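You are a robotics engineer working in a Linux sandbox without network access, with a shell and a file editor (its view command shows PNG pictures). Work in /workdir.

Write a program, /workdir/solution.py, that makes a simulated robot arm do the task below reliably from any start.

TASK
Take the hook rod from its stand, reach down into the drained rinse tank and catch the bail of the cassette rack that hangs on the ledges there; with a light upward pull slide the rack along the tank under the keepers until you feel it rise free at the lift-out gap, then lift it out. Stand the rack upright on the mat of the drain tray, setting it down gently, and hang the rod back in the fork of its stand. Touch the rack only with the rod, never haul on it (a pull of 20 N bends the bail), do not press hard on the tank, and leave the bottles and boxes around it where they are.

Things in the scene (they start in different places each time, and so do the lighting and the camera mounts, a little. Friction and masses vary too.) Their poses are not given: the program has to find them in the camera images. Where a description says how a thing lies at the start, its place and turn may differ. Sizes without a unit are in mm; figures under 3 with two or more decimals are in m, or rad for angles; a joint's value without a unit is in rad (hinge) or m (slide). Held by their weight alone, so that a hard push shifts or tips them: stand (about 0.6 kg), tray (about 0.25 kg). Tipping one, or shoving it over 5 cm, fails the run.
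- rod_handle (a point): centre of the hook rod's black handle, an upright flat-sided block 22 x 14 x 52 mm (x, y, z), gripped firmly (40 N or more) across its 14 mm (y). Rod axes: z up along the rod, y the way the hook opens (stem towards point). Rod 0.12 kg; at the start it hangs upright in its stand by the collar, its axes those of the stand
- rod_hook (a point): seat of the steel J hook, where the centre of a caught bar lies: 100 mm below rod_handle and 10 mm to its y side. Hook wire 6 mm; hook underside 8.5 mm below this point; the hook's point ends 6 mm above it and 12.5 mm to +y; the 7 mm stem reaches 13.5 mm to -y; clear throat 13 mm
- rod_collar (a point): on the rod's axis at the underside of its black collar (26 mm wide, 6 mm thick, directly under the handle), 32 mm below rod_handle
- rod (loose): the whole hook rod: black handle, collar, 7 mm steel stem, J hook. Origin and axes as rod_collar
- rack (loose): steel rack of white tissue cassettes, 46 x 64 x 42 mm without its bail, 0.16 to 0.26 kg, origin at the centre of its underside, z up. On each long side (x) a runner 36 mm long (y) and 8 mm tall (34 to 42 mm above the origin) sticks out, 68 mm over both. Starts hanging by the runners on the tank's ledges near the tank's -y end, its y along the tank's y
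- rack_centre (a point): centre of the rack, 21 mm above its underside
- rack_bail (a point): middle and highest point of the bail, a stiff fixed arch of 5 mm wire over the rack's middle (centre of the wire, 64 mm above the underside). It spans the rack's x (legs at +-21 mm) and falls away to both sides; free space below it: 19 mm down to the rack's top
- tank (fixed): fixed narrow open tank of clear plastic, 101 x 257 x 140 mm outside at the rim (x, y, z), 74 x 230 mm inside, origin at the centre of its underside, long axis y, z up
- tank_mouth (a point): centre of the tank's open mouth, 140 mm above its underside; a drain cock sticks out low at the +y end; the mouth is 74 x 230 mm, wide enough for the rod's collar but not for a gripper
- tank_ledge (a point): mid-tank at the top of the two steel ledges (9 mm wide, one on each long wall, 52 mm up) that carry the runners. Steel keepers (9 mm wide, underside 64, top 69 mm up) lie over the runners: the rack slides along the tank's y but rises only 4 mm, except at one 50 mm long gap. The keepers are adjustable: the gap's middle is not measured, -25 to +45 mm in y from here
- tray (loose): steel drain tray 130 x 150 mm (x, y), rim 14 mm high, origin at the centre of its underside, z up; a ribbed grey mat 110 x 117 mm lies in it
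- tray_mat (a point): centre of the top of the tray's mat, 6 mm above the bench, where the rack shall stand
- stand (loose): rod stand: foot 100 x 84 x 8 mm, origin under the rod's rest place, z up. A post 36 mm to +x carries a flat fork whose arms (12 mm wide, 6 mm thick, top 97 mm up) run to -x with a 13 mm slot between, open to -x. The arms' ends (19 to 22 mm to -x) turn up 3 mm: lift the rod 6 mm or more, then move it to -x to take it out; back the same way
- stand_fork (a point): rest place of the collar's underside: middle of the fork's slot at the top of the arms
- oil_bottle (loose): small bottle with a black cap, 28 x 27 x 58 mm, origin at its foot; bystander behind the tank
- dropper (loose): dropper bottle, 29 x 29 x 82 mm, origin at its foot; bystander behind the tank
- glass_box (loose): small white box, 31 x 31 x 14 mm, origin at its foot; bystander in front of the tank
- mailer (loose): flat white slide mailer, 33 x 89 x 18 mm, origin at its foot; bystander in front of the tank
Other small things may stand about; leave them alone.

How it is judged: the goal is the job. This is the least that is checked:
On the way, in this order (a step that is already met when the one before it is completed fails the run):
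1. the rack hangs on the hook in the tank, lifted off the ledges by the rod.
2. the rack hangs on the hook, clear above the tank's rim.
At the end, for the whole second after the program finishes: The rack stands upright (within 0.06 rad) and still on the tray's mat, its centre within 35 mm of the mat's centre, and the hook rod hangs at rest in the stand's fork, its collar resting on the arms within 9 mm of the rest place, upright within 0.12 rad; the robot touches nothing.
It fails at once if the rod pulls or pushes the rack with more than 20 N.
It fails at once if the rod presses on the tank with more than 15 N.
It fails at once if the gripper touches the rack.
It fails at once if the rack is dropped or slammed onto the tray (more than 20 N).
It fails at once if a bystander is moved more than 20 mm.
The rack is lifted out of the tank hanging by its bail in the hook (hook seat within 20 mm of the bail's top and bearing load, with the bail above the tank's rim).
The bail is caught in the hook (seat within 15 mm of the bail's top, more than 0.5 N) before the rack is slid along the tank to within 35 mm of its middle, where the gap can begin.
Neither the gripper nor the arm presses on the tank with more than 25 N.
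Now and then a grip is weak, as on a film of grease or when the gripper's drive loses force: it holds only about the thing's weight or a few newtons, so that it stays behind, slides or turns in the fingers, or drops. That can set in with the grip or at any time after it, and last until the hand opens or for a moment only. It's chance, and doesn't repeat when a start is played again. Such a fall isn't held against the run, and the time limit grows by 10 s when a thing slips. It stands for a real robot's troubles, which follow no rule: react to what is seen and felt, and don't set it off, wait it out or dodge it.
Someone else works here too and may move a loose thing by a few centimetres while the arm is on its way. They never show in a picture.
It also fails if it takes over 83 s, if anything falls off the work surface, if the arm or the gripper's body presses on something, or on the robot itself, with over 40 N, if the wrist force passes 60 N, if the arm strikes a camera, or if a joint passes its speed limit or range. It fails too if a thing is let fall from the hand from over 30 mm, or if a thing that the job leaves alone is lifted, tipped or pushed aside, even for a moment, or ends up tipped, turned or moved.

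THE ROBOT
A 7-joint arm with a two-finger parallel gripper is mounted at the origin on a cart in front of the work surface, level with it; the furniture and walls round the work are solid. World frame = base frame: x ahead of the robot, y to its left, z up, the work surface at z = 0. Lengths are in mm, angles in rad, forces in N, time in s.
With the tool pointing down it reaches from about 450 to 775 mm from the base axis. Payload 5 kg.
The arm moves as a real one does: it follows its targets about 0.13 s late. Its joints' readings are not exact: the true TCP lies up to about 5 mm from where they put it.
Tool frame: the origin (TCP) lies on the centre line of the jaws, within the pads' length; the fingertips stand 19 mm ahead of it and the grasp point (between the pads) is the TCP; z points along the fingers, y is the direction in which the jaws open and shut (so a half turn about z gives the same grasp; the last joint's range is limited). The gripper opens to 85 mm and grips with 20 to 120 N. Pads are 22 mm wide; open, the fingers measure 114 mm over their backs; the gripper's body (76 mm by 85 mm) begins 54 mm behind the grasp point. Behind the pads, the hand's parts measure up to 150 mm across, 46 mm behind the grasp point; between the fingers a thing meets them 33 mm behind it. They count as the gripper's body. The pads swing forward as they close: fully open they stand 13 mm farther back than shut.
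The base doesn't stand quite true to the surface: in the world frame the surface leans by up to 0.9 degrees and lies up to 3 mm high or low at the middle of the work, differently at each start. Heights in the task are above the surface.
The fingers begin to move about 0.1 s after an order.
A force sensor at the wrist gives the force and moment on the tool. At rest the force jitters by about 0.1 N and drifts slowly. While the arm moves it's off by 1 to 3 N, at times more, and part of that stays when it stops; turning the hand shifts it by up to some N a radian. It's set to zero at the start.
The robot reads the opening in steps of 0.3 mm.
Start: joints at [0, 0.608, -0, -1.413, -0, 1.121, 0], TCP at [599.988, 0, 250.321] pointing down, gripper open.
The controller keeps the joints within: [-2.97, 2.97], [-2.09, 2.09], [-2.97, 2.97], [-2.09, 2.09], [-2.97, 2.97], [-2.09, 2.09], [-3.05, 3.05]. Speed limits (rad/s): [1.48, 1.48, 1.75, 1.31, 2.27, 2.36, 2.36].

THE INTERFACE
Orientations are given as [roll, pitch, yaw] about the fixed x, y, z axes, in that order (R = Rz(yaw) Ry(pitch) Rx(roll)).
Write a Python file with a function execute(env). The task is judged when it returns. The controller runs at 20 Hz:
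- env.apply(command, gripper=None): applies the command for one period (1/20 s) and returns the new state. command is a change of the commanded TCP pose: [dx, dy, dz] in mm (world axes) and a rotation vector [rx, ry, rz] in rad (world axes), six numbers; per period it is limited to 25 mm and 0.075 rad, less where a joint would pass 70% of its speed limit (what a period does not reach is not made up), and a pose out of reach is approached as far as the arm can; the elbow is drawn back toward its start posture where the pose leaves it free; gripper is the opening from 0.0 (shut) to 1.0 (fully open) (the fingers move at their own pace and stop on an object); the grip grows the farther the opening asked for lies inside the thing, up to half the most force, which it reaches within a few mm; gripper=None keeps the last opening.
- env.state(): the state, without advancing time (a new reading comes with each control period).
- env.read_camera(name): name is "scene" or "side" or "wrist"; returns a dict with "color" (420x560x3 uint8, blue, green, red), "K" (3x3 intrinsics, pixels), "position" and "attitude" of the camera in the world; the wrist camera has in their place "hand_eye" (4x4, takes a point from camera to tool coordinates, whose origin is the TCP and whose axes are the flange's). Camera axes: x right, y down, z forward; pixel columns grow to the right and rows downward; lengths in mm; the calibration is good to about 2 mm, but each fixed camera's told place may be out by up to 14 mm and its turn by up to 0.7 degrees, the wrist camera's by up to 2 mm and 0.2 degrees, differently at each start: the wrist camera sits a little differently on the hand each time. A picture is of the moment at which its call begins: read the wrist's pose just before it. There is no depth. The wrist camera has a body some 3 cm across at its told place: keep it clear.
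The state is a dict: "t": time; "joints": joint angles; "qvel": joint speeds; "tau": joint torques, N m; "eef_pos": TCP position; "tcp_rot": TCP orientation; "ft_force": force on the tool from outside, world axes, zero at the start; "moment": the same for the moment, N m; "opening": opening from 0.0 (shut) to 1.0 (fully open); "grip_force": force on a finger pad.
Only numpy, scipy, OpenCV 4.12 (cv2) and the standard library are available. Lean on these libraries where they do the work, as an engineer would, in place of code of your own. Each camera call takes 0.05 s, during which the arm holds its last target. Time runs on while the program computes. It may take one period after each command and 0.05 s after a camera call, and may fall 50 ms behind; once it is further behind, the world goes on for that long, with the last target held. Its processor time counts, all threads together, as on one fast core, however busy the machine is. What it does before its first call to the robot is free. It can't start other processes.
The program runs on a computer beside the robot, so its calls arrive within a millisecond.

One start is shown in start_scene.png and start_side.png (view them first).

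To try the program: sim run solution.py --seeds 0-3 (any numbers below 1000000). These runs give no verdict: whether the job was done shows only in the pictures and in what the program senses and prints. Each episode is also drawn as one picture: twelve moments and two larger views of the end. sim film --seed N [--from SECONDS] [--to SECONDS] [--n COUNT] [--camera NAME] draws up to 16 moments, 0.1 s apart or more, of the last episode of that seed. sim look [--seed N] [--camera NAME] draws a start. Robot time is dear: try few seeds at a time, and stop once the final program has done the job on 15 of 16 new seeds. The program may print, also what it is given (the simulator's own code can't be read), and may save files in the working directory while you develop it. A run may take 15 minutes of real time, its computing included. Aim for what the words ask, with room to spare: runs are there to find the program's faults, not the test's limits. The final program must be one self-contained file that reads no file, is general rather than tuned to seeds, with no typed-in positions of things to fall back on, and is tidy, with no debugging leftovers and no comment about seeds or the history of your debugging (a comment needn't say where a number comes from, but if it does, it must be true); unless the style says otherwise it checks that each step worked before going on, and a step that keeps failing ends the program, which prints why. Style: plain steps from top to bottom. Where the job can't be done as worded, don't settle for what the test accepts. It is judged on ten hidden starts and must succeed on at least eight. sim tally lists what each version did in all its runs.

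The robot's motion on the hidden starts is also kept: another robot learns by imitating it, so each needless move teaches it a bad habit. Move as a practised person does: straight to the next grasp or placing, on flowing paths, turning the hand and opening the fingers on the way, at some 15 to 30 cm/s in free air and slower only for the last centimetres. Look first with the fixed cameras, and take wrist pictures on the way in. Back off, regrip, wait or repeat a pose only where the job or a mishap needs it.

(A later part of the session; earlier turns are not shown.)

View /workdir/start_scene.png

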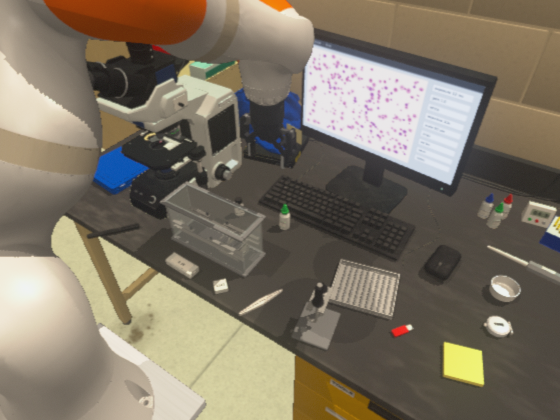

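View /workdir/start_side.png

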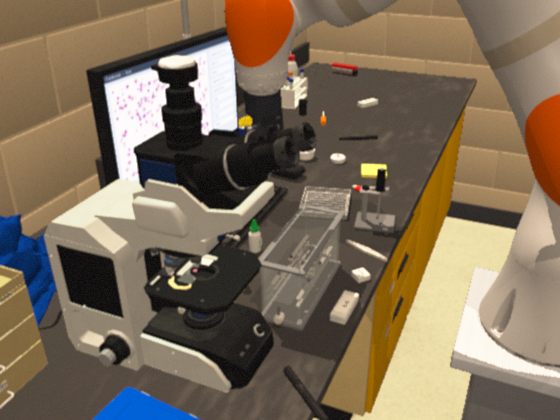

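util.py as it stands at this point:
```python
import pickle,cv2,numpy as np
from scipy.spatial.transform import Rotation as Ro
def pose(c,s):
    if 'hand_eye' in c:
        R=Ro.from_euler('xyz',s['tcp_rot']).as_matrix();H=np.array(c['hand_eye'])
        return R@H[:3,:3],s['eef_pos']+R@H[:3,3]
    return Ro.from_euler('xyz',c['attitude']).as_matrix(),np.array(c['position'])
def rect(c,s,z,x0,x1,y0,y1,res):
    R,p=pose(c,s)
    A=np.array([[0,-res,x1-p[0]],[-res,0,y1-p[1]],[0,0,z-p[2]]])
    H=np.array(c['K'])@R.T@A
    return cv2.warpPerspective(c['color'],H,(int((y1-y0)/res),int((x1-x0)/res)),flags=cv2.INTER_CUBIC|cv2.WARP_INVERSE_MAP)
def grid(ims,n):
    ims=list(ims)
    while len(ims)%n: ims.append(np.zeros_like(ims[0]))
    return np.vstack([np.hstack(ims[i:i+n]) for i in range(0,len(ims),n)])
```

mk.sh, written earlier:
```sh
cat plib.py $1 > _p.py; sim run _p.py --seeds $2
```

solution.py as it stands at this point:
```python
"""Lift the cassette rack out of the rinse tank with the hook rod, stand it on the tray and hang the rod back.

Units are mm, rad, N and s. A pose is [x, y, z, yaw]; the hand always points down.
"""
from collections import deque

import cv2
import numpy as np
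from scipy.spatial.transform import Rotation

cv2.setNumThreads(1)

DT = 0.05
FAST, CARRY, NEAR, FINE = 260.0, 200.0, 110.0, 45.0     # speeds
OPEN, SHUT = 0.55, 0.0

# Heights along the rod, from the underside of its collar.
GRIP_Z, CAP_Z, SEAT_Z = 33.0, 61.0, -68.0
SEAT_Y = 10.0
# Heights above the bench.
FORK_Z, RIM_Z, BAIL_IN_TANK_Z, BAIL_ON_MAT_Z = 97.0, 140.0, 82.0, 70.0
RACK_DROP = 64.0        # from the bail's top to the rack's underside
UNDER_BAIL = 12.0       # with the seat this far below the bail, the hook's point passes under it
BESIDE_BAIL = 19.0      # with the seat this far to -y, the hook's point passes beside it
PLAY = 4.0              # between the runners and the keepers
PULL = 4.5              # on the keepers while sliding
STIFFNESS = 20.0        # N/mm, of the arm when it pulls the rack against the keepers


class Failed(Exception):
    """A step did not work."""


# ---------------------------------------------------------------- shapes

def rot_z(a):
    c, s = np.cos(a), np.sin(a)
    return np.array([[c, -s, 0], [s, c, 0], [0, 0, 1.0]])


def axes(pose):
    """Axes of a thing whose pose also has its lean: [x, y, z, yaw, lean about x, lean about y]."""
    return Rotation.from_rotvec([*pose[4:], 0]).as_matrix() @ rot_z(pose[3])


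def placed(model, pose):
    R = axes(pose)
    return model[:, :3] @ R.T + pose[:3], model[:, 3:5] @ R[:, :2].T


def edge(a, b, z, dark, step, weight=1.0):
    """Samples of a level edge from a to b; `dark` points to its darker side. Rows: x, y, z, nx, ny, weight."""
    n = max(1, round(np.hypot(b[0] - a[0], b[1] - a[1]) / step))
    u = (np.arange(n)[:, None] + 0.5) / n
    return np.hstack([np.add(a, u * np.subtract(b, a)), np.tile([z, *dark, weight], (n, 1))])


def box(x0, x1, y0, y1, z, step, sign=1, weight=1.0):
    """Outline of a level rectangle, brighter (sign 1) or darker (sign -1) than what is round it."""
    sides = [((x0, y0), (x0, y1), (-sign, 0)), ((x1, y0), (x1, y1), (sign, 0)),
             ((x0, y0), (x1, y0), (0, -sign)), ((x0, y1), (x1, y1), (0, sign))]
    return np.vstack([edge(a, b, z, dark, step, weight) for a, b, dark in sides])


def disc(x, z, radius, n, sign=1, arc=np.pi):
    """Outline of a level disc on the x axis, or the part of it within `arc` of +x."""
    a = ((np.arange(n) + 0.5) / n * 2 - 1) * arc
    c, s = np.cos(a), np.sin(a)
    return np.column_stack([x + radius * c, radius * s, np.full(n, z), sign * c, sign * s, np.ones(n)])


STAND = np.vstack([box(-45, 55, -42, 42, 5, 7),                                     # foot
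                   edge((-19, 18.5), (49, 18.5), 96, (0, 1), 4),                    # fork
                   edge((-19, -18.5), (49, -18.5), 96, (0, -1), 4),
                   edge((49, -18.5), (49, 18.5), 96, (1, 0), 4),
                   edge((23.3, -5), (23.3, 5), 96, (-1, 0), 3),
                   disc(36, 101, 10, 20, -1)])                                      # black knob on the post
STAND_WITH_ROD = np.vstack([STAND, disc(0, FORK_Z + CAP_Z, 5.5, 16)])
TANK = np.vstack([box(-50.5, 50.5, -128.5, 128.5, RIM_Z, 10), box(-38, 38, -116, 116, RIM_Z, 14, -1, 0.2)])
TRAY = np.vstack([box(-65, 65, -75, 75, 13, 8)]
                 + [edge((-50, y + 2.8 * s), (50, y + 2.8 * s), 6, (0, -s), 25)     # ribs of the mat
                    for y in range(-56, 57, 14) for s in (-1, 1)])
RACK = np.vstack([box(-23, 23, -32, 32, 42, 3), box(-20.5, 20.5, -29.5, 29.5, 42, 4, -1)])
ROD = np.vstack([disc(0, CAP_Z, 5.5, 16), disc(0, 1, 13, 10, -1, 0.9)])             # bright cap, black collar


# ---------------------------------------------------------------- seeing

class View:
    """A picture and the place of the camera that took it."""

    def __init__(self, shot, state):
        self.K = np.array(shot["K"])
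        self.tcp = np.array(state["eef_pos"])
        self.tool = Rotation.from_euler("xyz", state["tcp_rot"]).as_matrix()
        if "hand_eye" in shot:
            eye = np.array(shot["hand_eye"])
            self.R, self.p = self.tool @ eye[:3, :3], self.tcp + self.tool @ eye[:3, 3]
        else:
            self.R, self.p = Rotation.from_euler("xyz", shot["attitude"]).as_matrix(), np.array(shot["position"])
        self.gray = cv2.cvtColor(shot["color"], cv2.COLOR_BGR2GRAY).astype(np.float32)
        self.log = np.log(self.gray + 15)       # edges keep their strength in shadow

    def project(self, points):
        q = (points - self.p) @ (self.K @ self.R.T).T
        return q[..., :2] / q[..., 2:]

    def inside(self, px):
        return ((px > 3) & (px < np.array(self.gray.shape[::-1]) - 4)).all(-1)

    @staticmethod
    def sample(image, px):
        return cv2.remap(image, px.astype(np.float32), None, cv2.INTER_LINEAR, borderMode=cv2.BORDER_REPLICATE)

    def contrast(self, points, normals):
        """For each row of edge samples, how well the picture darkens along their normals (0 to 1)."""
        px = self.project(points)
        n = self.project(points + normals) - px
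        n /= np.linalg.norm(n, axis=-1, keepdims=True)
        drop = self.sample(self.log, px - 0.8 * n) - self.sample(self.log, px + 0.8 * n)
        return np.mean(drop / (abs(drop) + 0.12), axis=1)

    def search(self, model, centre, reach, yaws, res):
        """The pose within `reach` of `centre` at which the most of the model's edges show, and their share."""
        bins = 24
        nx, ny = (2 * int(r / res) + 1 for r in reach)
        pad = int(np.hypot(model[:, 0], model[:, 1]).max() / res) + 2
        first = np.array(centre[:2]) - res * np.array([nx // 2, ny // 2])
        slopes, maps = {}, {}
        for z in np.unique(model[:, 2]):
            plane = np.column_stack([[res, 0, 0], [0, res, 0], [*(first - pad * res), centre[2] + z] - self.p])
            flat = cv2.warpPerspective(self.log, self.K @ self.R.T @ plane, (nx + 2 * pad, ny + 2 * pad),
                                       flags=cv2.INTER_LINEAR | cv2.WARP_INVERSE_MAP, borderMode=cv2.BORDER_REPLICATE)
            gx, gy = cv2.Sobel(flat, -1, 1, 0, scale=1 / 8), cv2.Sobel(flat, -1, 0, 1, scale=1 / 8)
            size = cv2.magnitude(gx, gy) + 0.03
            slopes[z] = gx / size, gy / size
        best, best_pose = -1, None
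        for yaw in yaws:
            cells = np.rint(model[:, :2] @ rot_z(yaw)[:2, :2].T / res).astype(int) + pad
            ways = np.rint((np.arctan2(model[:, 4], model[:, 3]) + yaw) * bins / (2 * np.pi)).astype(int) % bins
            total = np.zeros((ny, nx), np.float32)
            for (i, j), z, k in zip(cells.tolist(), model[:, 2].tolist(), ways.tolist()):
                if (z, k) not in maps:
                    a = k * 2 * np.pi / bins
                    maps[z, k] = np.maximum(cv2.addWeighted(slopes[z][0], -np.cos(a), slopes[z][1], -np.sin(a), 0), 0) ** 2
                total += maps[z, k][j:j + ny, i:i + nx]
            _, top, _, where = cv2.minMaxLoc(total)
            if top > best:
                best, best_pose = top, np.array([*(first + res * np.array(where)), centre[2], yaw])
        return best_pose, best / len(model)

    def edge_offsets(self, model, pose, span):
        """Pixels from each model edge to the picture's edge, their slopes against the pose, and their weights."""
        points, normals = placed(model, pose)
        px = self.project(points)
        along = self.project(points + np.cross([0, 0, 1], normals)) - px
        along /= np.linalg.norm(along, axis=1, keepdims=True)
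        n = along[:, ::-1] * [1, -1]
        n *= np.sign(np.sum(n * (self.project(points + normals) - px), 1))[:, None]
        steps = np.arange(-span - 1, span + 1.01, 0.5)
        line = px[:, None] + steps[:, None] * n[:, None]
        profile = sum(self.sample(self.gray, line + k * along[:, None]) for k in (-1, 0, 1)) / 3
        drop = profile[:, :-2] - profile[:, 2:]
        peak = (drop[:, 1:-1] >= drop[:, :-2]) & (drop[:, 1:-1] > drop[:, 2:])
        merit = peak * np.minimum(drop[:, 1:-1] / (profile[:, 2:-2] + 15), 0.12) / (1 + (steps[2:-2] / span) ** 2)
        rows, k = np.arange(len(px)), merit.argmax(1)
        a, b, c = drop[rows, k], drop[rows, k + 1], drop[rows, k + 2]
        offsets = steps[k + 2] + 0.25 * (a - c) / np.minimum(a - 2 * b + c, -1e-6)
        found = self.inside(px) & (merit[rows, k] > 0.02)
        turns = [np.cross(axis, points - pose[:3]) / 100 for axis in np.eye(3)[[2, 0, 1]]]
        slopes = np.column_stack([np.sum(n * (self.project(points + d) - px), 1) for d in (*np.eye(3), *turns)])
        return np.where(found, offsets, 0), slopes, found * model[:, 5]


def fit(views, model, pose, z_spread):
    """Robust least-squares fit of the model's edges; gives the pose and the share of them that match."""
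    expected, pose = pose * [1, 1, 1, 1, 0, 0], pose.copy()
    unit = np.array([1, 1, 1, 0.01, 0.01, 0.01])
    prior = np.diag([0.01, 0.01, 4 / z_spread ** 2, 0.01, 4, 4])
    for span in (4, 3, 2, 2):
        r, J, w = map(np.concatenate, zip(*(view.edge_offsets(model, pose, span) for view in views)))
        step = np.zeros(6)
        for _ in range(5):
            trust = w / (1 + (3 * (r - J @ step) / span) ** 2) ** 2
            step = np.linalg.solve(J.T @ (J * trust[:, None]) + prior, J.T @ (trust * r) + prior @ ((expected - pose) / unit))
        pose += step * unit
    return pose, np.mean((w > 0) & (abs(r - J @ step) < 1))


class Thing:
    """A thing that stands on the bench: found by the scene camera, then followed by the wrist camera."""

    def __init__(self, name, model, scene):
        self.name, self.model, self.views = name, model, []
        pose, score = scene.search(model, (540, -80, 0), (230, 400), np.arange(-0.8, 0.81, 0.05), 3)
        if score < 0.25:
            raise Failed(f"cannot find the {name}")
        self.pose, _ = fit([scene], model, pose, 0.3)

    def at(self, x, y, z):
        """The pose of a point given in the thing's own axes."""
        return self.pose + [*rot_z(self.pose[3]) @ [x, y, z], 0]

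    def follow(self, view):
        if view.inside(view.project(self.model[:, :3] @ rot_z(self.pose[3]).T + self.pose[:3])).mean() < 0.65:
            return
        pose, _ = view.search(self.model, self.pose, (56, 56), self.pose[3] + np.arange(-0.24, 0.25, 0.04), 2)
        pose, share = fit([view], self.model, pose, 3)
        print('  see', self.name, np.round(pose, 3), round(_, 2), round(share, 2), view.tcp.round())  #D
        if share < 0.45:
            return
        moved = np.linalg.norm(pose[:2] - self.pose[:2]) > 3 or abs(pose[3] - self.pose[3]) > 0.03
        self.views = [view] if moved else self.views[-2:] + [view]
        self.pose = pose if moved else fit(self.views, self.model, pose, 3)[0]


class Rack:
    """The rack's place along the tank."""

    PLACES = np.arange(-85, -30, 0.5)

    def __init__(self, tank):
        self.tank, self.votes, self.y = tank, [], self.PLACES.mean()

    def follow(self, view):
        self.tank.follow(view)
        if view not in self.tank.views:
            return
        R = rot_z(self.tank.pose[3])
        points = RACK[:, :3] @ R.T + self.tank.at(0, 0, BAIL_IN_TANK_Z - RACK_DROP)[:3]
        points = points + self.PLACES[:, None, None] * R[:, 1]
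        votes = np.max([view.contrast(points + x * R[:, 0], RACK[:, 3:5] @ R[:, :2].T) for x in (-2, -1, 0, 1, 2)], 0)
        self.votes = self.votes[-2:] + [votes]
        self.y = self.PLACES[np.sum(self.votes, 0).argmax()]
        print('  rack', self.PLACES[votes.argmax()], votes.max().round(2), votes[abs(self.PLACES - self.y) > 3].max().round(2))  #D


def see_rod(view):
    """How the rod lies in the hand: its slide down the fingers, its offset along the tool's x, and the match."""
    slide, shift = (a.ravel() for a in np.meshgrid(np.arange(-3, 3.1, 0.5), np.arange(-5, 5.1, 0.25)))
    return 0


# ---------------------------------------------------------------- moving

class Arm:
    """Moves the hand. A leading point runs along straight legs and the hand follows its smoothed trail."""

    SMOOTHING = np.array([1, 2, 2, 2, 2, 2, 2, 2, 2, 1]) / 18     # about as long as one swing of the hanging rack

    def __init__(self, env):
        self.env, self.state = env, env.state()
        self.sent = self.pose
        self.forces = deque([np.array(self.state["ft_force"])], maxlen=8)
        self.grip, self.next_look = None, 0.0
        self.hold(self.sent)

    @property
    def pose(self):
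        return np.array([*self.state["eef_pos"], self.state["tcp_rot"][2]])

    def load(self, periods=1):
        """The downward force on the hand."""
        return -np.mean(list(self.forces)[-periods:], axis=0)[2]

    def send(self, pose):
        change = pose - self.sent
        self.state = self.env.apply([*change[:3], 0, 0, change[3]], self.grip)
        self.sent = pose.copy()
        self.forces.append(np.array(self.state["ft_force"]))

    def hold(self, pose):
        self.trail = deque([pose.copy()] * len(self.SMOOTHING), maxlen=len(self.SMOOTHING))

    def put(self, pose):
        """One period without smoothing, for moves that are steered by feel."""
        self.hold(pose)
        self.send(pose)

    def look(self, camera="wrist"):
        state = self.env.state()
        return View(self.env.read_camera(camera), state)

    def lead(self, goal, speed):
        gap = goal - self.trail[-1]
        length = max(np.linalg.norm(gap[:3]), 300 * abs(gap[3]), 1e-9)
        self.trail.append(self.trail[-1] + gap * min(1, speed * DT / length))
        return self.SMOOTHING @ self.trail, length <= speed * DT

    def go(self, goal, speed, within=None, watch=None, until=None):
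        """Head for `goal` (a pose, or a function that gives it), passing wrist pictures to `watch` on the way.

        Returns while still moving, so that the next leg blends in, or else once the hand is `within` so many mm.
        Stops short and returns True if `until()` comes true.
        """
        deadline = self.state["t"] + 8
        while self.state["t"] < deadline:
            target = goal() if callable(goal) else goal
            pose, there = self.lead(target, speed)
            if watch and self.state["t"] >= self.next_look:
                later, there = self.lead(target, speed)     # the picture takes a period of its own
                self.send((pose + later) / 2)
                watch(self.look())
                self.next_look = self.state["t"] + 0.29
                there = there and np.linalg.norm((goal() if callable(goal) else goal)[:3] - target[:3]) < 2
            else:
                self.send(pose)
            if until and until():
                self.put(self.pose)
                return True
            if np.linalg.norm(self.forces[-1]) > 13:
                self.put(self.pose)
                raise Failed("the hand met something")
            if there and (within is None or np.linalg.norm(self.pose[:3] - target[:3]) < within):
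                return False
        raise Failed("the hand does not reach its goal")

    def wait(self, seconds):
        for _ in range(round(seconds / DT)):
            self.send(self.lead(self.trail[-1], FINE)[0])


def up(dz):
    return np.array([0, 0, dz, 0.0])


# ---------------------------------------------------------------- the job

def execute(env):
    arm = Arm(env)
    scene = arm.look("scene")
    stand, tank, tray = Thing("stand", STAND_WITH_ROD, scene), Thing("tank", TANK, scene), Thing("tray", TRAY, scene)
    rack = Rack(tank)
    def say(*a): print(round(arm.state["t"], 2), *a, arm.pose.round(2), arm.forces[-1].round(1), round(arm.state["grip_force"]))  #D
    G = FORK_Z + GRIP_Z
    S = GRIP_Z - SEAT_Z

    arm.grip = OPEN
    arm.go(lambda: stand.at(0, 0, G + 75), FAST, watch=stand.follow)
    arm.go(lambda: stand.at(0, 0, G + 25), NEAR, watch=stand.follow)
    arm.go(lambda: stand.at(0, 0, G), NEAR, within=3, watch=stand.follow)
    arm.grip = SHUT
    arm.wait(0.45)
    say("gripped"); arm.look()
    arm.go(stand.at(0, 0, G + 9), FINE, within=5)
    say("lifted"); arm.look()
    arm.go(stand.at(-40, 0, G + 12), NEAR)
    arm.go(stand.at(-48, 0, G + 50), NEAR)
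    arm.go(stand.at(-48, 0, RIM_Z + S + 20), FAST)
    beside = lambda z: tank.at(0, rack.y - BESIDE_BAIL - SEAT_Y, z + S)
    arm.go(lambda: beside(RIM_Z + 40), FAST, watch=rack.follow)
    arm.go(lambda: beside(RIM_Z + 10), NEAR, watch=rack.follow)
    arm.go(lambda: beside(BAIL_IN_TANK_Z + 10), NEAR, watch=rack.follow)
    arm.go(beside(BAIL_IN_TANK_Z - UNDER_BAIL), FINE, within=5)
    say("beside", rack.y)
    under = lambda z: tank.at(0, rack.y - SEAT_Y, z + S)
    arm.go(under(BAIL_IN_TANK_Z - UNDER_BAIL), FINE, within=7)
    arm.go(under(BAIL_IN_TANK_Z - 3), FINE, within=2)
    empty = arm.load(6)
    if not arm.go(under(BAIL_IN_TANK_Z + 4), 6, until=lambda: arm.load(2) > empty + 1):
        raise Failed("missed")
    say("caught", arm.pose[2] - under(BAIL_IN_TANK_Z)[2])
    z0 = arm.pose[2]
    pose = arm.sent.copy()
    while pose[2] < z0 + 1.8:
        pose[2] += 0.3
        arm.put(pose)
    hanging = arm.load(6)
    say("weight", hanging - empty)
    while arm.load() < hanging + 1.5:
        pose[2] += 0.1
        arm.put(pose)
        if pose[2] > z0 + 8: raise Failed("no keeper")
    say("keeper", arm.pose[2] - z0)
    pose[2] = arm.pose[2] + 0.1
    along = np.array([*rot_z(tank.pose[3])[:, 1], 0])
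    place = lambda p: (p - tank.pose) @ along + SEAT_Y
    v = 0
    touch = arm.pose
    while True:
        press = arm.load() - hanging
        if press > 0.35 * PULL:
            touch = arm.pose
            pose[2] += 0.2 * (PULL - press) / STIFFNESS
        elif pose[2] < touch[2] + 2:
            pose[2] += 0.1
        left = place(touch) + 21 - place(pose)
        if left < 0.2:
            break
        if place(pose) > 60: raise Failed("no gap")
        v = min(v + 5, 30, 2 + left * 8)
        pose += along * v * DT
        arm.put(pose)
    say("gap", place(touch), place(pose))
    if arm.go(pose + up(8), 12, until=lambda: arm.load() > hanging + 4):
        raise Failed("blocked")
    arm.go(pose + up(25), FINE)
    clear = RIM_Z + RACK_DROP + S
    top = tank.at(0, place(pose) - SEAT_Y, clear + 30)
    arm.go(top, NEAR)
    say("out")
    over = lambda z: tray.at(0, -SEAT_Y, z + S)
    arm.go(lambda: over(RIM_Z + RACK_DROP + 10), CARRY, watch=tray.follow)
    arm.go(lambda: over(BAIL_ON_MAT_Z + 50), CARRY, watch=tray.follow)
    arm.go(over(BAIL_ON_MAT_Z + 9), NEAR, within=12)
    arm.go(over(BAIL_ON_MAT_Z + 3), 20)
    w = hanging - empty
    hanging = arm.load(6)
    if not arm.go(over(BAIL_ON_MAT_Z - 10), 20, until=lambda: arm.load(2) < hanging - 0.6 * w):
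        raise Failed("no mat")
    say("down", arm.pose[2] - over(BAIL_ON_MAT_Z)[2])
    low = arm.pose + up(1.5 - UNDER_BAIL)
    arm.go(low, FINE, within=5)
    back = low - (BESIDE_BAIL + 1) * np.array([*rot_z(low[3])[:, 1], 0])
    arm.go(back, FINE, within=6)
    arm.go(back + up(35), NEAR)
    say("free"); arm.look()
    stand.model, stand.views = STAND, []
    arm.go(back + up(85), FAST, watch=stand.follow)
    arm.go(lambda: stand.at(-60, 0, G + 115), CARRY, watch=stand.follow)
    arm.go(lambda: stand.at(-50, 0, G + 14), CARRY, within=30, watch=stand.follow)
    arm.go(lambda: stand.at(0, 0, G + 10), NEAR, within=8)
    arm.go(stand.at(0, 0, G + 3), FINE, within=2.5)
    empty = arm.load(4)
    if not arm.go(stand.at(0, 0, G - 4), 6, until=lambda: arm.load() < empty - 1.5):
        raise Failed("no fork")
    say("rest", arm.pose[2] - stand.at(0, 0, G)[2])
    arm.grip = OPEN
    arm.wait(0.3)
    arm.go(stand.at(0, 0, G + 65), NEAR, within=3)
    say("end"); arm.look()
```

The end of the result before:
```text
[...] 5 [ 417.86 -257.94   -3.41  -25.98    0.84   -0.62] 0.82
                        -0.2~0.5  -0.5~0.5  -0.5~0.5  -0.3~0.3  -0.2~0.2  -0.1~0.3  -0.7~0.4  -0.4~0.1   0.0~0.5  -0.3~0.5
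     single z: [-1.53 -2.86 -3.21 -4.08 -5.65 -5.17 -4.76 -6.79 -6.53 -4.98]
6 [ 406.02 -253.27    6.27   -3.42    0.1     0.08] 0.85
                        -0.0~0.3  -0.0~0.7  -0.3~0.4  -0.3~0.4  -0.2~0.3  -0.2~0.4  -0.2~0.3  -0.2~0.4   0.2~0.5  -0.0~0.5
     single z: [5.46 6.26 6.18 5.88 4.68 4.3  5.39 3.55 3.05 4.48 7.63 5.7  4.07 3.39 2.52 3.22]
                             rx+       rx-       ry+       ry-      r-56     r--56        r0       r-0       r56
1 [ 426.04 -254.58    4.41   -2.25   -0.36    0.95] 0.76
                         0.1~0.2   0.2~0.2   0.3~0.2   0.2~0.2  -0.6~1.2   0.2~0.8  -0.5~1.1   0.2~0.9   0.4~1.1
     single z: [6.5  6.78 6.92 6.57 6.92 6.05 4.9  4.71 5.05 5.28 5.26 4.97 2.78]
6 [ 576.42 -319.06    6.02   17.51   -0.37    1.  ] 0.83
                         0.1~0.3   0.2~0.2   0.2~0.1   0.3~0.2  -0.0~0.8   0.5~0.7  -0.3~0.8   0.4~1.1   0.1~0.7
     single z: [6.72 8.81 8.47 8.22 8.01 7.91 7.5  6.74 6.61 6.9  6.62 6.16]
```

```bash
cd /workdir; cat > t5.py <<'E'
import pickle,numpy as np,cv2
from solution import *
from scipy.optimize import least_squares
np.set_printoptions(precision=2,suppress=True,linewidth=220)
def sim(s,a,w):
    log,p=pickle.load(open(f'd/r{s}.pkl','rb')) if not isinstance(s,list) else (s,0)
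    x=log[0]['eef_pos'].copy();u=[x.copy()]*3;t=log[0]['t']-.05;E=[]
    for l in log:
        n=round((l['t']-t)/.05);t=l['t']
        for k in range(n):
            u=u[1:]+[l['cmd'][:3] if k==n-1 else u[-1]];x=x+a*(w*u[1]+(1-w)*u[0]-x)
        E.append(l['eef_pos']-x)
    return np.array(E),log
L=pickle.load(open('d/r1.pkl','rb'))[0]
r=least_squares(lambda q:sim(L,*q)[0].ravel(),[.5,.5]);print(r.x)
for s in (1,3,5): print(s,abs(sim(s,*r.x)[0]).max(0))
for s in (4,6):
  E,log=sim(s,*r.x);m=np.linalg.norm(E,axis=1);i=np.argmax(m>1)
  for k in range(i-3,i+22,2): print(s,round(log[k]['t'],2),log[k]['eef_pos'],E[k],log[k]['joints'][[1,3]],log[k]['qvel'][[0,1,3,5]],np.array([abs(log[k]['tcp_rot'][0])-np.pi,log[k]['tcp_rot'][1]])*1000)
def score(v,H,model):
    # H: x,y,z of collar in hand frame, tilt
    R=v.tool@np.diag([1,-1,-1.]);c,s=np.cos(H[:,3:]),np.sin(H[:,3:]);m=model
    P=np.stack([c*m[:,0]+s*m[:,2],np.tile(m[:,1],(len(H),1)),c*m[:,2]-s*m[:,0]],-1)+H[:,None,:3]
    return v.contrast(P@R.T+v.tcp,m[:,3:5]@R[:,:2].T)
G=lambda *a:np.stack(np.meshgrid(*a),-1).reshape(-1,len(a))
for s in (0,1,3,4,5,6):
    log,p=pickle.load(open(f'd/r{s}.pkl','rb'));vs=[(View(*q),q[1]['t']) for q in p if q[1]['grip_force']>2]
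    H=G(np.arange(-6,6,.25),np.arange(-3,3.1,.25),[-33],[0]);sc=score(vs[0][0],H,ROD[:16]);h=H[sc.argmax()];print(s,h,sc.max().round(2))
    o=[]
    for v,t in vs[::2]:
        g=G(np.arange(-4,44,.5),np.arange(-.5,.5,.02));H=np.c_[h[0]+(h[2]-g[:,0])*np.sin(g[:,1]),np.full(len(g),h[1]),(h[2]-g[:,0])*np.cos(g[:,1]),g[:,1]]
        sc=score(v,H,ROD);o.append(f'{g[sc.argmax()]}{sc.max():.2f}')
    print(*o)
E
python3 t5.py
```

```text
[0.52 0.55]
1 [0.38 0.32 0.35]
3 [0.42 0.36 0.2 ]
5 [0.39 0.51 0.22]
4 5.02 [ 558.24 -272.48  258.97] [0.13 0.04 0.01] [ 0.65 -1.33] [ 0.19 -0.39 -0.42 -0.04] [-0.42 -0.46]
4 5.17 [ 545.98 -245.98  266.46] [ 0.33 -0.15  0.12] [ 0.59 -1.4 ] [ 0.26 -0.4  -0.59 -0.19] [-0.29 -0.24]
4 5.27 [ 535.66 -223.57  268.51] [ 0.93 -1.11  0.03] [ 0.55 -1.46] [ 0.31 -0.43 -0.63 -0.21] [-0.05  0.04]
4 5.37 [ 524.75 -200.03  270.19] [ 0.98 -1.06  0.05] [ 0.5  -1.53] [ 0.34 -0.43 -0.64 -0.21] [-0.03  0.08]
4 5.52 [ 508.72 -165.73  272.44] [ 0.9  -0.91  0.06] [ 0.45 -1.61] [ 0.34 -0.39 -0.54 -0.16] [-0.05 -0.  ]
4 5.62 [ 497.52 -141.64  273.96] [ 1.08 -1.2   0.02] [ 0.41 -1.66] [ 0.36 -0.38 -0.52 -0.14] [-0.07  0.11]
4 5.72 [ 486.37 -117.73  275.5 ] [ 1.   -1.    0.04] [ 0.37 -1.71] [ 0.39 -0.38 -0.49 -0.12] [-0.07  0.07]
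4 5.87 [470.7  -84.06 277.64] [ 0.92 -0.93  0.03] [ 0.32 -1.78] [ 0.35 -0.29 -0.37 -0.08] [-0.06  0.04]
4 5.97 [462.08 -63.96 278.35] [ 1.02 -1.29 -0.06] [ 0.29 -1.81] [ 0.3  -0.2  -0.27 -0.08] [-0.13  0.06]
4 6.07 [456.21 -48.93 276.99] [ 0.93 -1.28 -0.11] [ 0.28 -1.83] [ 0.22 -0.09 -0.2  -0.12] [-0.11 -0.09]
4 6.22 [452.26 -36.44 270.63] [ 0.81 -1.31 -0.15] [ 0.28 -1.85] [ 0.09  0.05 -0.1  -0.15] [-0.06 -0.08]
4 6.32 [452.53 -33.11 264.2 ] [ 0.73 -1.37 -0.07] [ 0.29 -1.86] [ 0.04  0.11 -0.06 -0.17] [-0.03 -0.05]
4 6.42 [453.2  -31.49 256.82] [ 0.68 -1.38 -0.18] [ 0.3  -1.87] [ 0.03  0.13 -0.07 -0.2 ] [-0.01  0.1 ]
6 22.57 [ 558.47 -338.86  243.7 ] [ 0.13 -0.07 -0.06] [ 0.73 -1.21] [-0.02 -0.41 -0.54 -0.13] [-0.21 -0.22]
6 22.68 [ 542.9  -332.47  247.84] [ 0.16 -0.1   0.08] [ 0.69 -1.28] [-0.02 -0.45 -0.71 -0.26] [-0.22 -0.21]
6 22.82 [ 519.27 -322.76  249.34] [ 2.53 -1.1   0.1 ] [ 0.63 -1.37] [-0.02 -0.38 -0.63 -0.25] [-0.1  -0.04]
6 22.93 [ 501.86 -315.61  249.65] [ 4.2  -1.81  0.03] [ 0.59 -1.44] [-0.03 -0.42 -0.68 -0.26] [-0.01  0.12]
6 23.02 [ 483.47 -308.04  249.97] [ 4.44 -1.93  0.06] [ 0.55 -1.51] [-0.03 -0.44 -0.7  -0.27] [-0.03  0.12]
6 23.18 [ 457.21 -297.2   250.36] [ 5.06 -2.18  0.09] [ 0.49 -1.6 ] [-0.03 -0.4  -0.61 -0.22] [-0.09  0.02]
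6 23.27 [ 438.59 -289.52  250.57] [ 5.61 -2.43  0.06] [ 0.45 -1.66] [-0.04 -0.41 -0.62 -0.21] [-0.02  0.17]
6 23.38 [ 419.9  -281.79  250.81] [ 5.55 -2.43  0.1 ] [ 0.41 -1.72] [-0.04 -0.42 -0.63 -0.21] [-0.07  0.11]
6 23.52 [ 393.41 -270.75  250.9 ] [ 5.49 -2.4   0.07] [ 0.35 -1.81] [-0.04 -0.36 -0.53 -0.18] [-0.14 -0.  ]
6 23.62 [ 377.56 -264.04  248.79] [ 5.77 -2.52 -0.01] [ 0.32 -1.86] [-0.04 -0.25 -0.47 -0.22] [-0.11  0.01]
6 23.73 [ 365.97 -258.96  242.79] [ 5.77 -2.5  -0.14] [ 0.31 -1.9 ] [-0.02 -0.07 -0.38 -0.31] [-0.18 -0.15]
6 23.88 [ 357.26 -254.7   226.34] [ 5.8  -2.47 -0.34] [ 0.31 -1.94] [-0.01  0.17 -0.22 -0.4 ] [-0.13 -0.15]
6 23.98 [ 356.51 -253.81  209.46] [ 5.84 -2.49 -0.02] [ 0.34 -1.96] [ 0.    0.32 -0.14 -0.47] [-0.14 -0.2 ]
0 [ -0.25  -0.25 -33.     0.  ] 0.63
[-0.5   0.04]0.72
1 [ -0.5   2.  -33.    0. ] 0.7
[-0.5   0.02]0.73 [-0.5   0.02]0.73 [0. 0.]0.70 [0. 0.]0.72 [0.   0.02]0.73 [0. 0.]0.73 [-0.5   0.02]0.73 [-0.5   0.02]0.73 [0. 0.]0.73 [-0.5   0.02]0.74
3 [ -2.5    0.25 -33.     0.  ] 0.61
[-1.5   0.04]0.73 [-1.    0.02]0.72 [-1.    0.02]0.68 [-1.    0.02]0.72 [-1.    0.02]0.71
4 [ -0.75   0.75 -33.     0.  ] 0.74
[0. 0.]0.77 [0. 0.]0.74 [0. 0.]0.75 [0. 0.]0.76 [0.5 0. ]0.71
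5 [ -0.5    0.25 -33.     0.  ] 0.77
[0. 0.]0.79 [0. 0.]0.78 [0. 0.]0.78 [0. 0.]0.79
6 [ -0.5    0.25 -33.     0.  ] 0.79
[0. 0.]0.80 [0. 0.]0.80 [0. 0.]0.78 [0. 0.]0.79 [0. 0.]0.81 [0. 0.]0.81 [0. 0.]0.81 [0. 0.]0.81 [0. 0.]0.81 [0. 0.]0.77 [0. 0.]0.79 [0. 0.]0.79
```

```bash
cd /workdir; cp solution.py v1.py; python3 - <<'E'
old=open('v1.py').read()
shapes=old[old.index('# ---------------------------------------------------------------- shapes'):old.index('STAND = np')]
view=old[old.index('# ---------------------------------------------------------------- seeing'):old.index('class Thing')]
view=view.replace("centre[2], yaw])","centre[2], yaw, 0, 0])")
view=view.replace('''        self.tcp = np.array(state["eef_pos"])
        self.tool = Rotation.from_euler("xyz", state["tcp_rot"]).as_matrix()
        if "hand_eye" in shot:
            eye = np.array(shot["hand_eye"])
            self.R, self.p = self.tool @ eye[:3, :3], self.tcp + self.tool @ eye[:3, 3]
''','''        self.time, self.tcp = state["t"], np.array(state["eef_pos"])
        tool = Rotation.from_euler("xyz", state["tcp_rot"]).as_matrix()
        self.hand = tool * [1, -1, -1]          # the hand's axes, z up
        if "hand_eye" in shot:
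            eye = np.array(shot["hand_eye"])
            self.R, self.p = tool @ eye[:3, :3], self.tcp + tool @ eye[:3, 3]
''')
view=view.replace('''def fit(views''','''    def match(self, model, pose):
        """The share of the model's edges that lie on an edge of the picture."""
        offsets, _, weights = self.edge_offsets(model, pose, 2)
        return np.mean((weights > 0) & (abs(offsets) < 1))


def fit(views''').replace('''found * model[:, 5]


    def match''','''found * model[:, 5]

    def match''').replace("return pose, np.mean((w > 0) & (abs(r - J @ step) < 1))","return pose").replace("edges; gives the pose and the share of them that match.","edges to the pictures, starting from `pose`.")
head='''"""Lift the cassette rack out of the rinse tank with the hook rod, stand it on the tray and hang the rod back.

Units are mm, rad, N and s. The hand always points down, so its pose is [x, y, z, yaw].
"""
from collections import deque

import cv2
import numpy as np
from scipy.spatial.transform import Rotation

cv2.setNumThreads(1)

DT = 0.05
FAST, CARRY, NEAR, FINE, SLIDE = 260.0, 200.0, 120.0, 45.0, 30.0    # speeds
OPEN, SHUT = 0.55, 0.0
TRIES = 4

# Along the rod, from the underside of its collar.
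GRIP_Z, CAP_Z, SEAT_Z, SEAT_Y = 33.0, 61.0, -68.0, 10.0
# Heights above the bench.
FORK_Z, RIM_Z, BAIL_IN_TANK_Z, BAIL_ON_MAT_Z = 97.0, 140.0, 82.0, 70.0
BAIL_Z = 64.0           # from the rack's underside to the top of its bail
UNDER_BAIL = 12.5       # with the seat this far below the bail, the hook's point passes under it
BESIDE_BAIL = 20.0      # with the seat this far to -y, the hook's point passes beside it
PULL = 4.5              # on the keepers while sliding
STIFFNESS = 20.0        # N/mm, of the arm when it pulls the rack against the keepers
TO_GAP_MIDDLE = 21.0    # from where the keepers stop holding the rack down


class Failed(Exception):
    """The job cannot go on."""


class Slipped(Exception):
    """The grip on the rod is weak, or the rod has moved in the fingers."""


'''
rest='''STAND = np.vstack([box(-44.8, 54.8, -41.75, 41.75, 5, 7),                           # foot
                   edge((-19, 18.35), (49, 18.35), 96, (0, 1), 4),                  # fork
                   edge((-19, -18.35), (49, -18.35), 96, (0, -1), 4),
                   edge((48.7, -18), (48.7, 18), 96, (1, 0), 4),
                   edge((23.5, -5), (23.5, 5), 96, (-1, 0), 3),
                   disc(36, 101, 10, 20, -1)])                                      # black knob on the post
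TANK = np.vstack([box(-50.15, 50.15, -128.25, 128.25, RIM_Z, 10),                   # rim, outside and inside
                  box(-37.45, 37.45, -115.5, 115.5, RIM_Z, 10, -1),
                  edge((-37.6, -112), (-37.6, -50), 69, (-1, 0), 8),                # keepers, where no gap can be
                  edge((-37.6, 70), (-37.6, 112), 69, (-1, 0), 8),
                  edge((45.3, -120), (45.3, 120), 4, (1, 0), 12)])                  # base
TRAY = np.vstack([box(-65.8, 65.8, -75.8, 75.8, 14, 8)]
                 + [edge((-50, y + 2.8 * s), (50, y + 2.8 * s), 8, (0, -s), 25, 0.3)    # ribs of the mat
                    for y in range(-56, 57, 14) for s in (-1, 1)])
RACK = np.vstack([box(-23, 23, -32, 32, 42, 3), box(-20.5, 20.5, -29.5, 29.5, 42, 4, -1)])     # top frame
CAP = disc(0, CAP_Z, 5.5, 16)                                                       # bright, on top of the handle
ROD = np.vstack([CAP, disc(0, 1, 13, 10, -1, 0.9)])                                 # with the black collar's front


def grid(*ranges):
    """All combinations of the values in some (start, stop, step) ranges, one to a row."""
    return np.stack(np.meshgrid(*(np.arange(a, b + step / 2, step) for a, b, step in ranges)), -1).reshape(-1, len(ranges))


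def moved(pose, x, y, z):
    """A hand pose, shifted along its own axes."""
    return pose + [*rot_z(pose[3]) @ [x, y, z], 0]


'''+view+'''class Thing:
    """A thing that stands on the bench: found by the scene camera, then followed by the wrist camera."""

    def __init__(self, name, model, scene, reach):
        self.name, self.model, self.reach, self.views, self.z_spread = name, model, reach, [], 3.0
        pose, score = scene.search(model, (540, -80, 0), (230, 400), np.arange(-0.8, 0.81, 0.05), 3)
        if score < 0.25:
            raise Failed(f"cannot find the {name}")
        self.pose = fit([scene], model, pose, 0.3) * [1, 1, 1, 1, 0, 0]

    def at(self, x, y, z):
        """Place and yaw of a point given in the thing's own axes."""
        return np.array([*self.pose[:3] + axes(self.pose) @ [x, y, z], self.pose[3]])

    def local(self, place):
        return (place[:3] - self.pose[:3]) @ axes(self.pose)

    def follow(self, view):
        """Refine the pose with a new picture, or start afresh from it if the thing is somewhere else."""
        if view.inside(view.project(placed(self.model, self.pose)[0])).mean() < 0.65:
            return
        pose, _ = view.search(self.model, self.pose, (self.reach,) * 2, self.pose[3] + np.arange(-0.24, 0.25, 0.04), 2)
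        pose = fit([view], self.model, pose, self.z_spread)
        match = view.match(self.model, pose)
        if match < 0.5:
            return
        views = self.views[-2:] + [view]
        joint = fit(views, self.model, self.pose, self.z_spread)
        if view.match(self.model, joint) > match - 0.15:
            self.views, self.pose = views, joint
        else:
            self.views, self.pose = [view], pose
        print('   see', self.name, len(self.views), (self.pose * [1, 1, 1, 100, 100, 100]).round(1), round(match, 2), view.tcp.round())  #D

    def find(self, part, z, offsets, views):
        """Which of the offsets (x, y) of a part at height z on this thing the pictures show best, and how well."""
        R = axes(self.pose)
        points = part[:, :3] @ R.T + (self.at(0, 0, z)[:3] + offsets @ R[:, :2].T)[:, None]
        votes = np.mean([view.contrast(points, part[:, 3:5] @ R[:, :2].T) for view in views], 0)
        print('   find', self.name, offsets[votes.argmax()], votes.max().round(2), votes[abs(offsets - offsets[votes.argmax()]).max(1) > 3].max().round(2))  #D
        return offsets[votes.argmax()], votes.max()


class Rod:
    """How the rod lies in the hand: where its collar was at the grip, and how far it has slid and turned since."""

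    def __init__(self, view, z):
        places = grid((-9, 9, 0.25), (-3, 3, 0.25), (z, z, 1))
        votes = view.contrast((CAP[:, :3] + places[:, None]) @ view.hand.T + view.tcp, CAP[:, 3:5] @ view.hand[:, :2].T)
        self.collar, self.slide, self.turn = places[votes.argmax()], 0.0, 0.0
        self.seen = votes.max() > 0.35
        self.at_grip = self.measure(view)[0]
        print('   rod', self.collar, votes.max().round(2), self.at_grip)  #D

    def measure(self, view):
        """The slide and turn that fit the cap and collar in the picture best, and how well."""
        ways = grid((-4, 42, 0.5), (-0.5, 0.5, 0.02))
        x = self.collar[0] + ROD[:, 0]
        z = self.collar[2] + ROD[:, 2] - ways[:, :1]
        c, s = np.cos(ways[:, 1:]), np.sin(ways[:, 1:])
        points = np.stack([c * x + s * z, np.broadcast_to(self.collar[1] + ROD[:, 1], z.shape), c * z - s * x], -1)
        votes = view.contrast(points @ view.hand.T + view.tcp, ROD[:, 3:5] @ view.hand[:, :2].T)
        return ways[votes.argmax()], votes.max()

    def follow(self, view):
        way, vote = self.measure(view)
        slide, turn = way - self.at_grip
        self.seen = vote > 0.35
        if self.seen and (abs(slide - self.slide) > 1.6 or abs(turn - self.turn) > 0.05):
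            self.slide, self.turn = slide, turn
            print('   rod moved', slide, turn, vote)  #D

    def offset(self, y, z):
        """From the TCP to a point of the rod, in the hand's axes."""
        return Rotation.from_rotvec([0, self.turn, 0]).apply(self.collar + [0, y, z - self.slide])


# ---------------------------------------------------------------- moving

class Arm:
    """Moves the hand. A leading point runs along straight legs and the hand follows its smoothed trail."""

    SMOOTHING = np.array([1, 2, 2, 2, 2, 2, 2, 2, 2, 1]) / 18     # about as long as one swing of the hanging rack

    def __init__(self, env):
        self.env, self.state = env, env.state()
        self.sent = deque([self.pose] * 3, maxlen=3)
        self.expected = self.pose
        self.forces = deque([np.array(self.state["ft_force"])], maxlen=8)
        self.grip, self.next_look = None, 0.0
        self.after_period = lambda: None
        self.hold(self.pose)

    @property
    def pose(self):
        return np.array([*self.state["eef_pos"], self.state["tcp_rot"][2]])

    def load(self, periods=1):
        """The downward force on the hand, averaged over the last periods."""
        return -np.mean(list(self.forces)[-periods:], axis=0)[2]

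    def send(self, pose):
        """One control period. What the controller cut from earlier commands is made up, judged by the arm's lag."""
        change, before = pose - self.sent[-1], self.state["t"]
        self.state = self.env.apply([*change[:3], 0, 0, change[3]], self.grip)
        self.forces.append(np.array(self.state["ft_force"]))
        for target in [self.sent[-1]] * (round((self.state["t"] - before) / DT) - 1) + [pose.copy()]:
            self.sent.append(target)
            self.expected += 0.52 * (0.55 * self.sent[1] + 0.45 * self.sent[0] - self.expected)
        lost = self.pose - self.expected
        if np.linalg.norm(lost[:3]) > 1 and np.linalg.norm(self.forces[-1]) < 8:
            self.sent = deque([target + lost for target in self.sent], maxlen=3)
            self.expected += lost
            print('   lost', self.state['t'], lost.round(1))  #D
        self.after_period()

    def hold(self, pose):
        self.trail = deque([pose.copy()] * len(self.SMOOTHING), maxlen=len(self.SMOOTHING))

    def put(self, pose):
        """One period without smoothing, for moves that are steered by feel."""
        self.hold(pose)
        self.send(pose)

    def look(self, camera="wrist"):
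        state = self.env.state()
        return View(self.env.read_camera(camera), state)

    def lead(self, goal, speed):
        """Advance the leading point by one period; gives the smoothed pose."""
        here = self.trail[-1]
        gap = goal - here
        outward = abs(gap[:2] @ here[:2]) / np.linalg.norm(here[:2])        # the elbow limits this speed
        periods = max(np.linalg.norm(gap[:3]) / speed, outward / 165, abs(gap[3]) / 0.8) / DT
        self.trail.append(here + gap / max(periods, 1))
        return self.SMOOTHING @ self.trail

    def go(self, goal, speed, within=None, watch=None, until=None, limit=13.0):
        """Head for `goal` (a pose, or a function that gives it), passing wrist pictures to `watch` on the way.

        Returns while still moving, so that the next leg blends in, or else once the hand is `within` so many mm.
        Stops short and returns True if `until()` comes true.
        """
        aim = goal if callable(goal) else lambda: goal
        deadline = self.state["t"] + 8
        while self.state["t"] < deadline:
            pose = self.lead(aim(), speed)
            if watch and self.state["t"] >= self.next_look:
                self.send((pose + self.lead(aim(), speed)) / 2)     # the picture takes a period of its own
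                self.next_look = self.state["t"] + 0.29
                watch(self.look())
            else:
                self.send(pose)
            if until and until():
                self.put(self.pose)
                return True
            if np.linalg.norm(self.forces[-1]) > limit:
                self.put(self.pose + [*self.forces[-1] / STIFFNESS, 0])
                raise Failed("the hand ran into something")
            if np.linalg.norm(self.trail[-1][:3] - aim()[:3]) < 0.5:
                if within is None or np.linalg.norm(self.pose[:3] - aim()[:3]) < within:
                    return False
        raise Failed("the hand does not reach its goal")

    def set_fingers(self, opening, done):
        """Work the fingers until `done(state)` is true; says whether it came true."""
        self.grip = opening
        for _ in range(16):
            self.send(self.lead(self.trail[-1], FINE))
            if done(self.state):
                return True
        return False


# ---------------------------------------------------------------- the job

class Job:
    def __init__(self, env):
        self.arm = Arm(env)
        self.arm.after_period = self.feel_grip
        scene = self.arm.look("scene")
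        self.stand = Thing("stand", STAND, scene, 70)
        self.tank = Thing("tank", TANK, scene, 30)
        self.tray = Thing("tray", TRAY, scene, 70)
        self.rod = None             # while it is in the hand
        self.wary = False           # while set, a slip of the rod interrupts the step
        self.rod_place = np.zeros(2)        # in the stand's axes
        self.rack_y = self.gap_y = None     # along the tank
        self.empty = self.hanging = 0.0     # load on the hand without and with the rack

    def say(self, *a): print(round(self.arm.state["t"], 2), *a, self.arm.pose.round(2), self.arm.forces[-1].round(1), round(self.arm.state["grip_force"]))  #D

    # ---- where the rod is

    def hand_for_collar(self, place):
        return moved(place, *-self.rod.offset(0, 0))

    def hand_for_seat(self, place):
        return moved(place, *-self.rod.offset(SEAT_Y, SEAT_Z))

    def hand_in_tank(self, y, z):
        """The hand's pose that puts the hook's seat in the tank's middle plane; the rod leans as the bench does."""
        return moved(self.tank.at(0, y, z - SEAT_Z), *-self.rod.offset(SEAT_Y, SEAT_Z) + [0, 0, SEAT_Z])

    def seat(self):
        return moved(self.arm.pose, *self.rod.offset(SEAT_Y, SEAT_Z))

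    # ---- watching

    def feel_grip(self):
        if self.rod and (self.arm.state["opening"] < 0.1 or self.wary and self.arm.state["grip_force"] < 35):
            raise Slipped("the grip went weak")

    def watch_rod(self, view):
        before = self.rod.slide, self.rod.turn
        self.rod.follow(view)
        if self.wary and (not self.rod.seen or (self.rod.slide, self.rod.turn) != before):
            raise Slipped("the rod moved in the fingers")

    def watch_stand(self, view):
        self.stand.follow(view)
        if self.rod:
            self.watch_rod(view)
        elif view in self.stand.views:
            place, vote = self.stand.find(CAP, FORK_Z, grid((-16, 16, 0.5), (-5, 5, 0.5)), [view])
            self.rod_place = place if vote > 0.35 else None

    def watch_tank(self, view):
        self.watch_rod(view)
        self.tank.follow(view)
        if view in self.tank.views:
            around = (-84, -34) if self.rack_y is None else (self.rack_y - 10, self.rack_y + 10)
            self.rack_seen = self.tank.find(RACK, BAIL_IN_TANK_Z - BAIL_Z, grid((-3, 3, 1), (*around, 0.5)), self.tank.views)

    def watch_tray(self, view):
        self.watch_rod(view)
        self.tray.follow(view)

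    def make_sure(self, thing, goal, watch):
        """Stay above a thing until the wrist camera has a fresh picture of it."""
        def fresh():
            return thing.views and self.arm.state["t"] - thing.views[-1].time < 0.8
        give_up = self.arm.state["t"] + 2
        while not fresh():
            if self.arm.state["t"] > give_up:
                raise Failed(f"the wrist camera does not find the {thing.name}")
            self.arm.go(goal, NEAR, watch=watch)
'''
open('solution.py','w').write(head+shapes+rest)
E
cat > p3.py <<'E'
def rz(a): return Ro.from_euler('z',a).as_matrix()
def execute(env):
    a=A(env)
    S=np.array([591.4,-301.05,1.8]);sy=-.139;T=np.array([588.25,8.75,.84]);ty=.0805
    st=lambda *v:S+rz(sy)@v
    tk=lambda *v:T+rz(ty)@v
    def mark(n): print(n,round(a.s['t'],2),a.s['eef_pos'].round(1),a.s['ft_force'].round(2),round(a.s['opening']*85,1),round(a.s['grip_force'],1))
    a.go(st(0,0,200),sy,g=.5,wait=0,v=250)
    a.go(st(0,0,130),v=150)
    for g in (16,15,14.5,14,13.5,13,12,11,10,8,0):
        for i in range(5 if g<16 else 10): a.step(a.p,g=g/85)
        mark(g)
    a.go(st(0,0,140),v=60,wait=0);a.go(st(-45,0,140),wait=0);a.go(st(-45,0,270),v=250,wait=0)
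    a.go(tk(0,-92,270),ty,v=250,wait=0);a.go(tk(0,-92,170));a.go(tk(0,-72,170),v=50);a.go(tk(0,-72,164),v=50)
    for i in range(130):
        a.step(a.p-[0,0,.15])
        if a.s['ft_force'][2]>.5: break
    mark('touch');p=a.s['eef_pos'].copy();a.step(p);a.step(p);mark('');a.pic()
    for i in range(3): a.step(p,g=.27);mark('open')
    for i in range(7): a.step(p,g=0);mark('shut')
    a.pic()
    a.save('d/p3.pkl')
E
sh mk.sh p3.py 1; python3 - <<'E'
from util import *
log,pics=pickle.load(open('d/p3.pkl','rb'))
cv2.imwrite('t.png',grid([cv2.resize(c['color'][100:380,130:430],None,fx=2.5,fy=2.5,interpolation=cv2.INTER_CUBIC) for c,s in pics],2))
E
```

View /workdir/t.png

```text
seed 1: ran (16.35 s)
  peaks (forces smoothed over 0.04 s; joint_speed as a share of its limit): {'wrist_N': 2.77, 'joint_speed': 0.32}
  printed:
    16 3.5 [ 591.4 -301.1  131.8] [-0.24  0.47  0.05] 16.0 0.0
    15 3.75 [ 591.4 -301.1  131.8] [-0.13  0.36  0.02] 15.1 0.0
    14.5 4.0 [ 591.4 -301.1  131.8] [-0.32  0.29  0.24] 14.5 0.1
    14 4.25 [ 591.4 -301.1  131.8] [-0.35  0.11  0.19] 13.9 0.3
    13.5 4.5 [ 591.4 -301.1  131.8] [-0.42  0.4   1.1 ] 13.9 13.4
    13 4.75 [ 591.4 -301.1  131.9] [-0.52  0.52  1.45] 13.6 28.9
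    12 5.0 [ 591.4 -301.1  131.9] [-0.69  0.19  2.47] 13.3 58.3
    11 5.25 [ 591.4 -301.1  131.9] [-0.79  0.25  2.41] 13.3 58.3
    10 5.5 [ 591.4 -301.1  131.9] [-0.61  0.22  2.52] 13.3 58.3
    8 5.75 [ 591.4 -301.1  131.9] [-0.62  0.42  2.51] 13.3 58.3
    0 6.0 [ 591.4 -301.1  131.9] [-0.99  0.19  2.71] 13.3 58.3
    touch 14.35 [594.  -63.  158.3] [0.05 0.33 0.86] 13.3 58.5
     14.45 [594.  -63.  158.2] [-0.63  0.44  2.03] 13.3 58.8
    open 14.55 [594.  -63.  158.3] [-0.36  0.44  0.63] 13.3 58.7
    open 14.6 [594.  -63.  158.3] [-0.28  0.44  0.5 ] 13.3 58.7
    open 14.65 [594.  -63.  158.3] [-0.01  0.28  0.08] 19.2 0.0
    shut 14.7 [594.  -63.  158.3] [ 0.53 -0.81 -0.25] 22.8 0.2
    shut 14.75 [594.  -63.  158.3] [ 0.11  0.23 -0.06] 23.1 0.0
    shut 14.8 [594.  -63.  158.3] [-0.04  0.56 -0.13] 17.1 0.0
    shut 14.85 [594.  -63.  158.3] [-0.16  0.    2.1 ] 13.3 61.4
    shut 14.9 [594.1 -63.  158.3] [-0.17  0.47  1.28] 13.3 61.4
    shut 14.95 [594.  -63.  158.3] [-0.11  0.34  1.36] 13.3 61.4
    shut 15.0 [594.  -63.  158.3] [-0.13  0.32  1.28] 13.3 61.4
seed 1 drawn, picture: /workdir/pics/film_28_1.png
1 run
```

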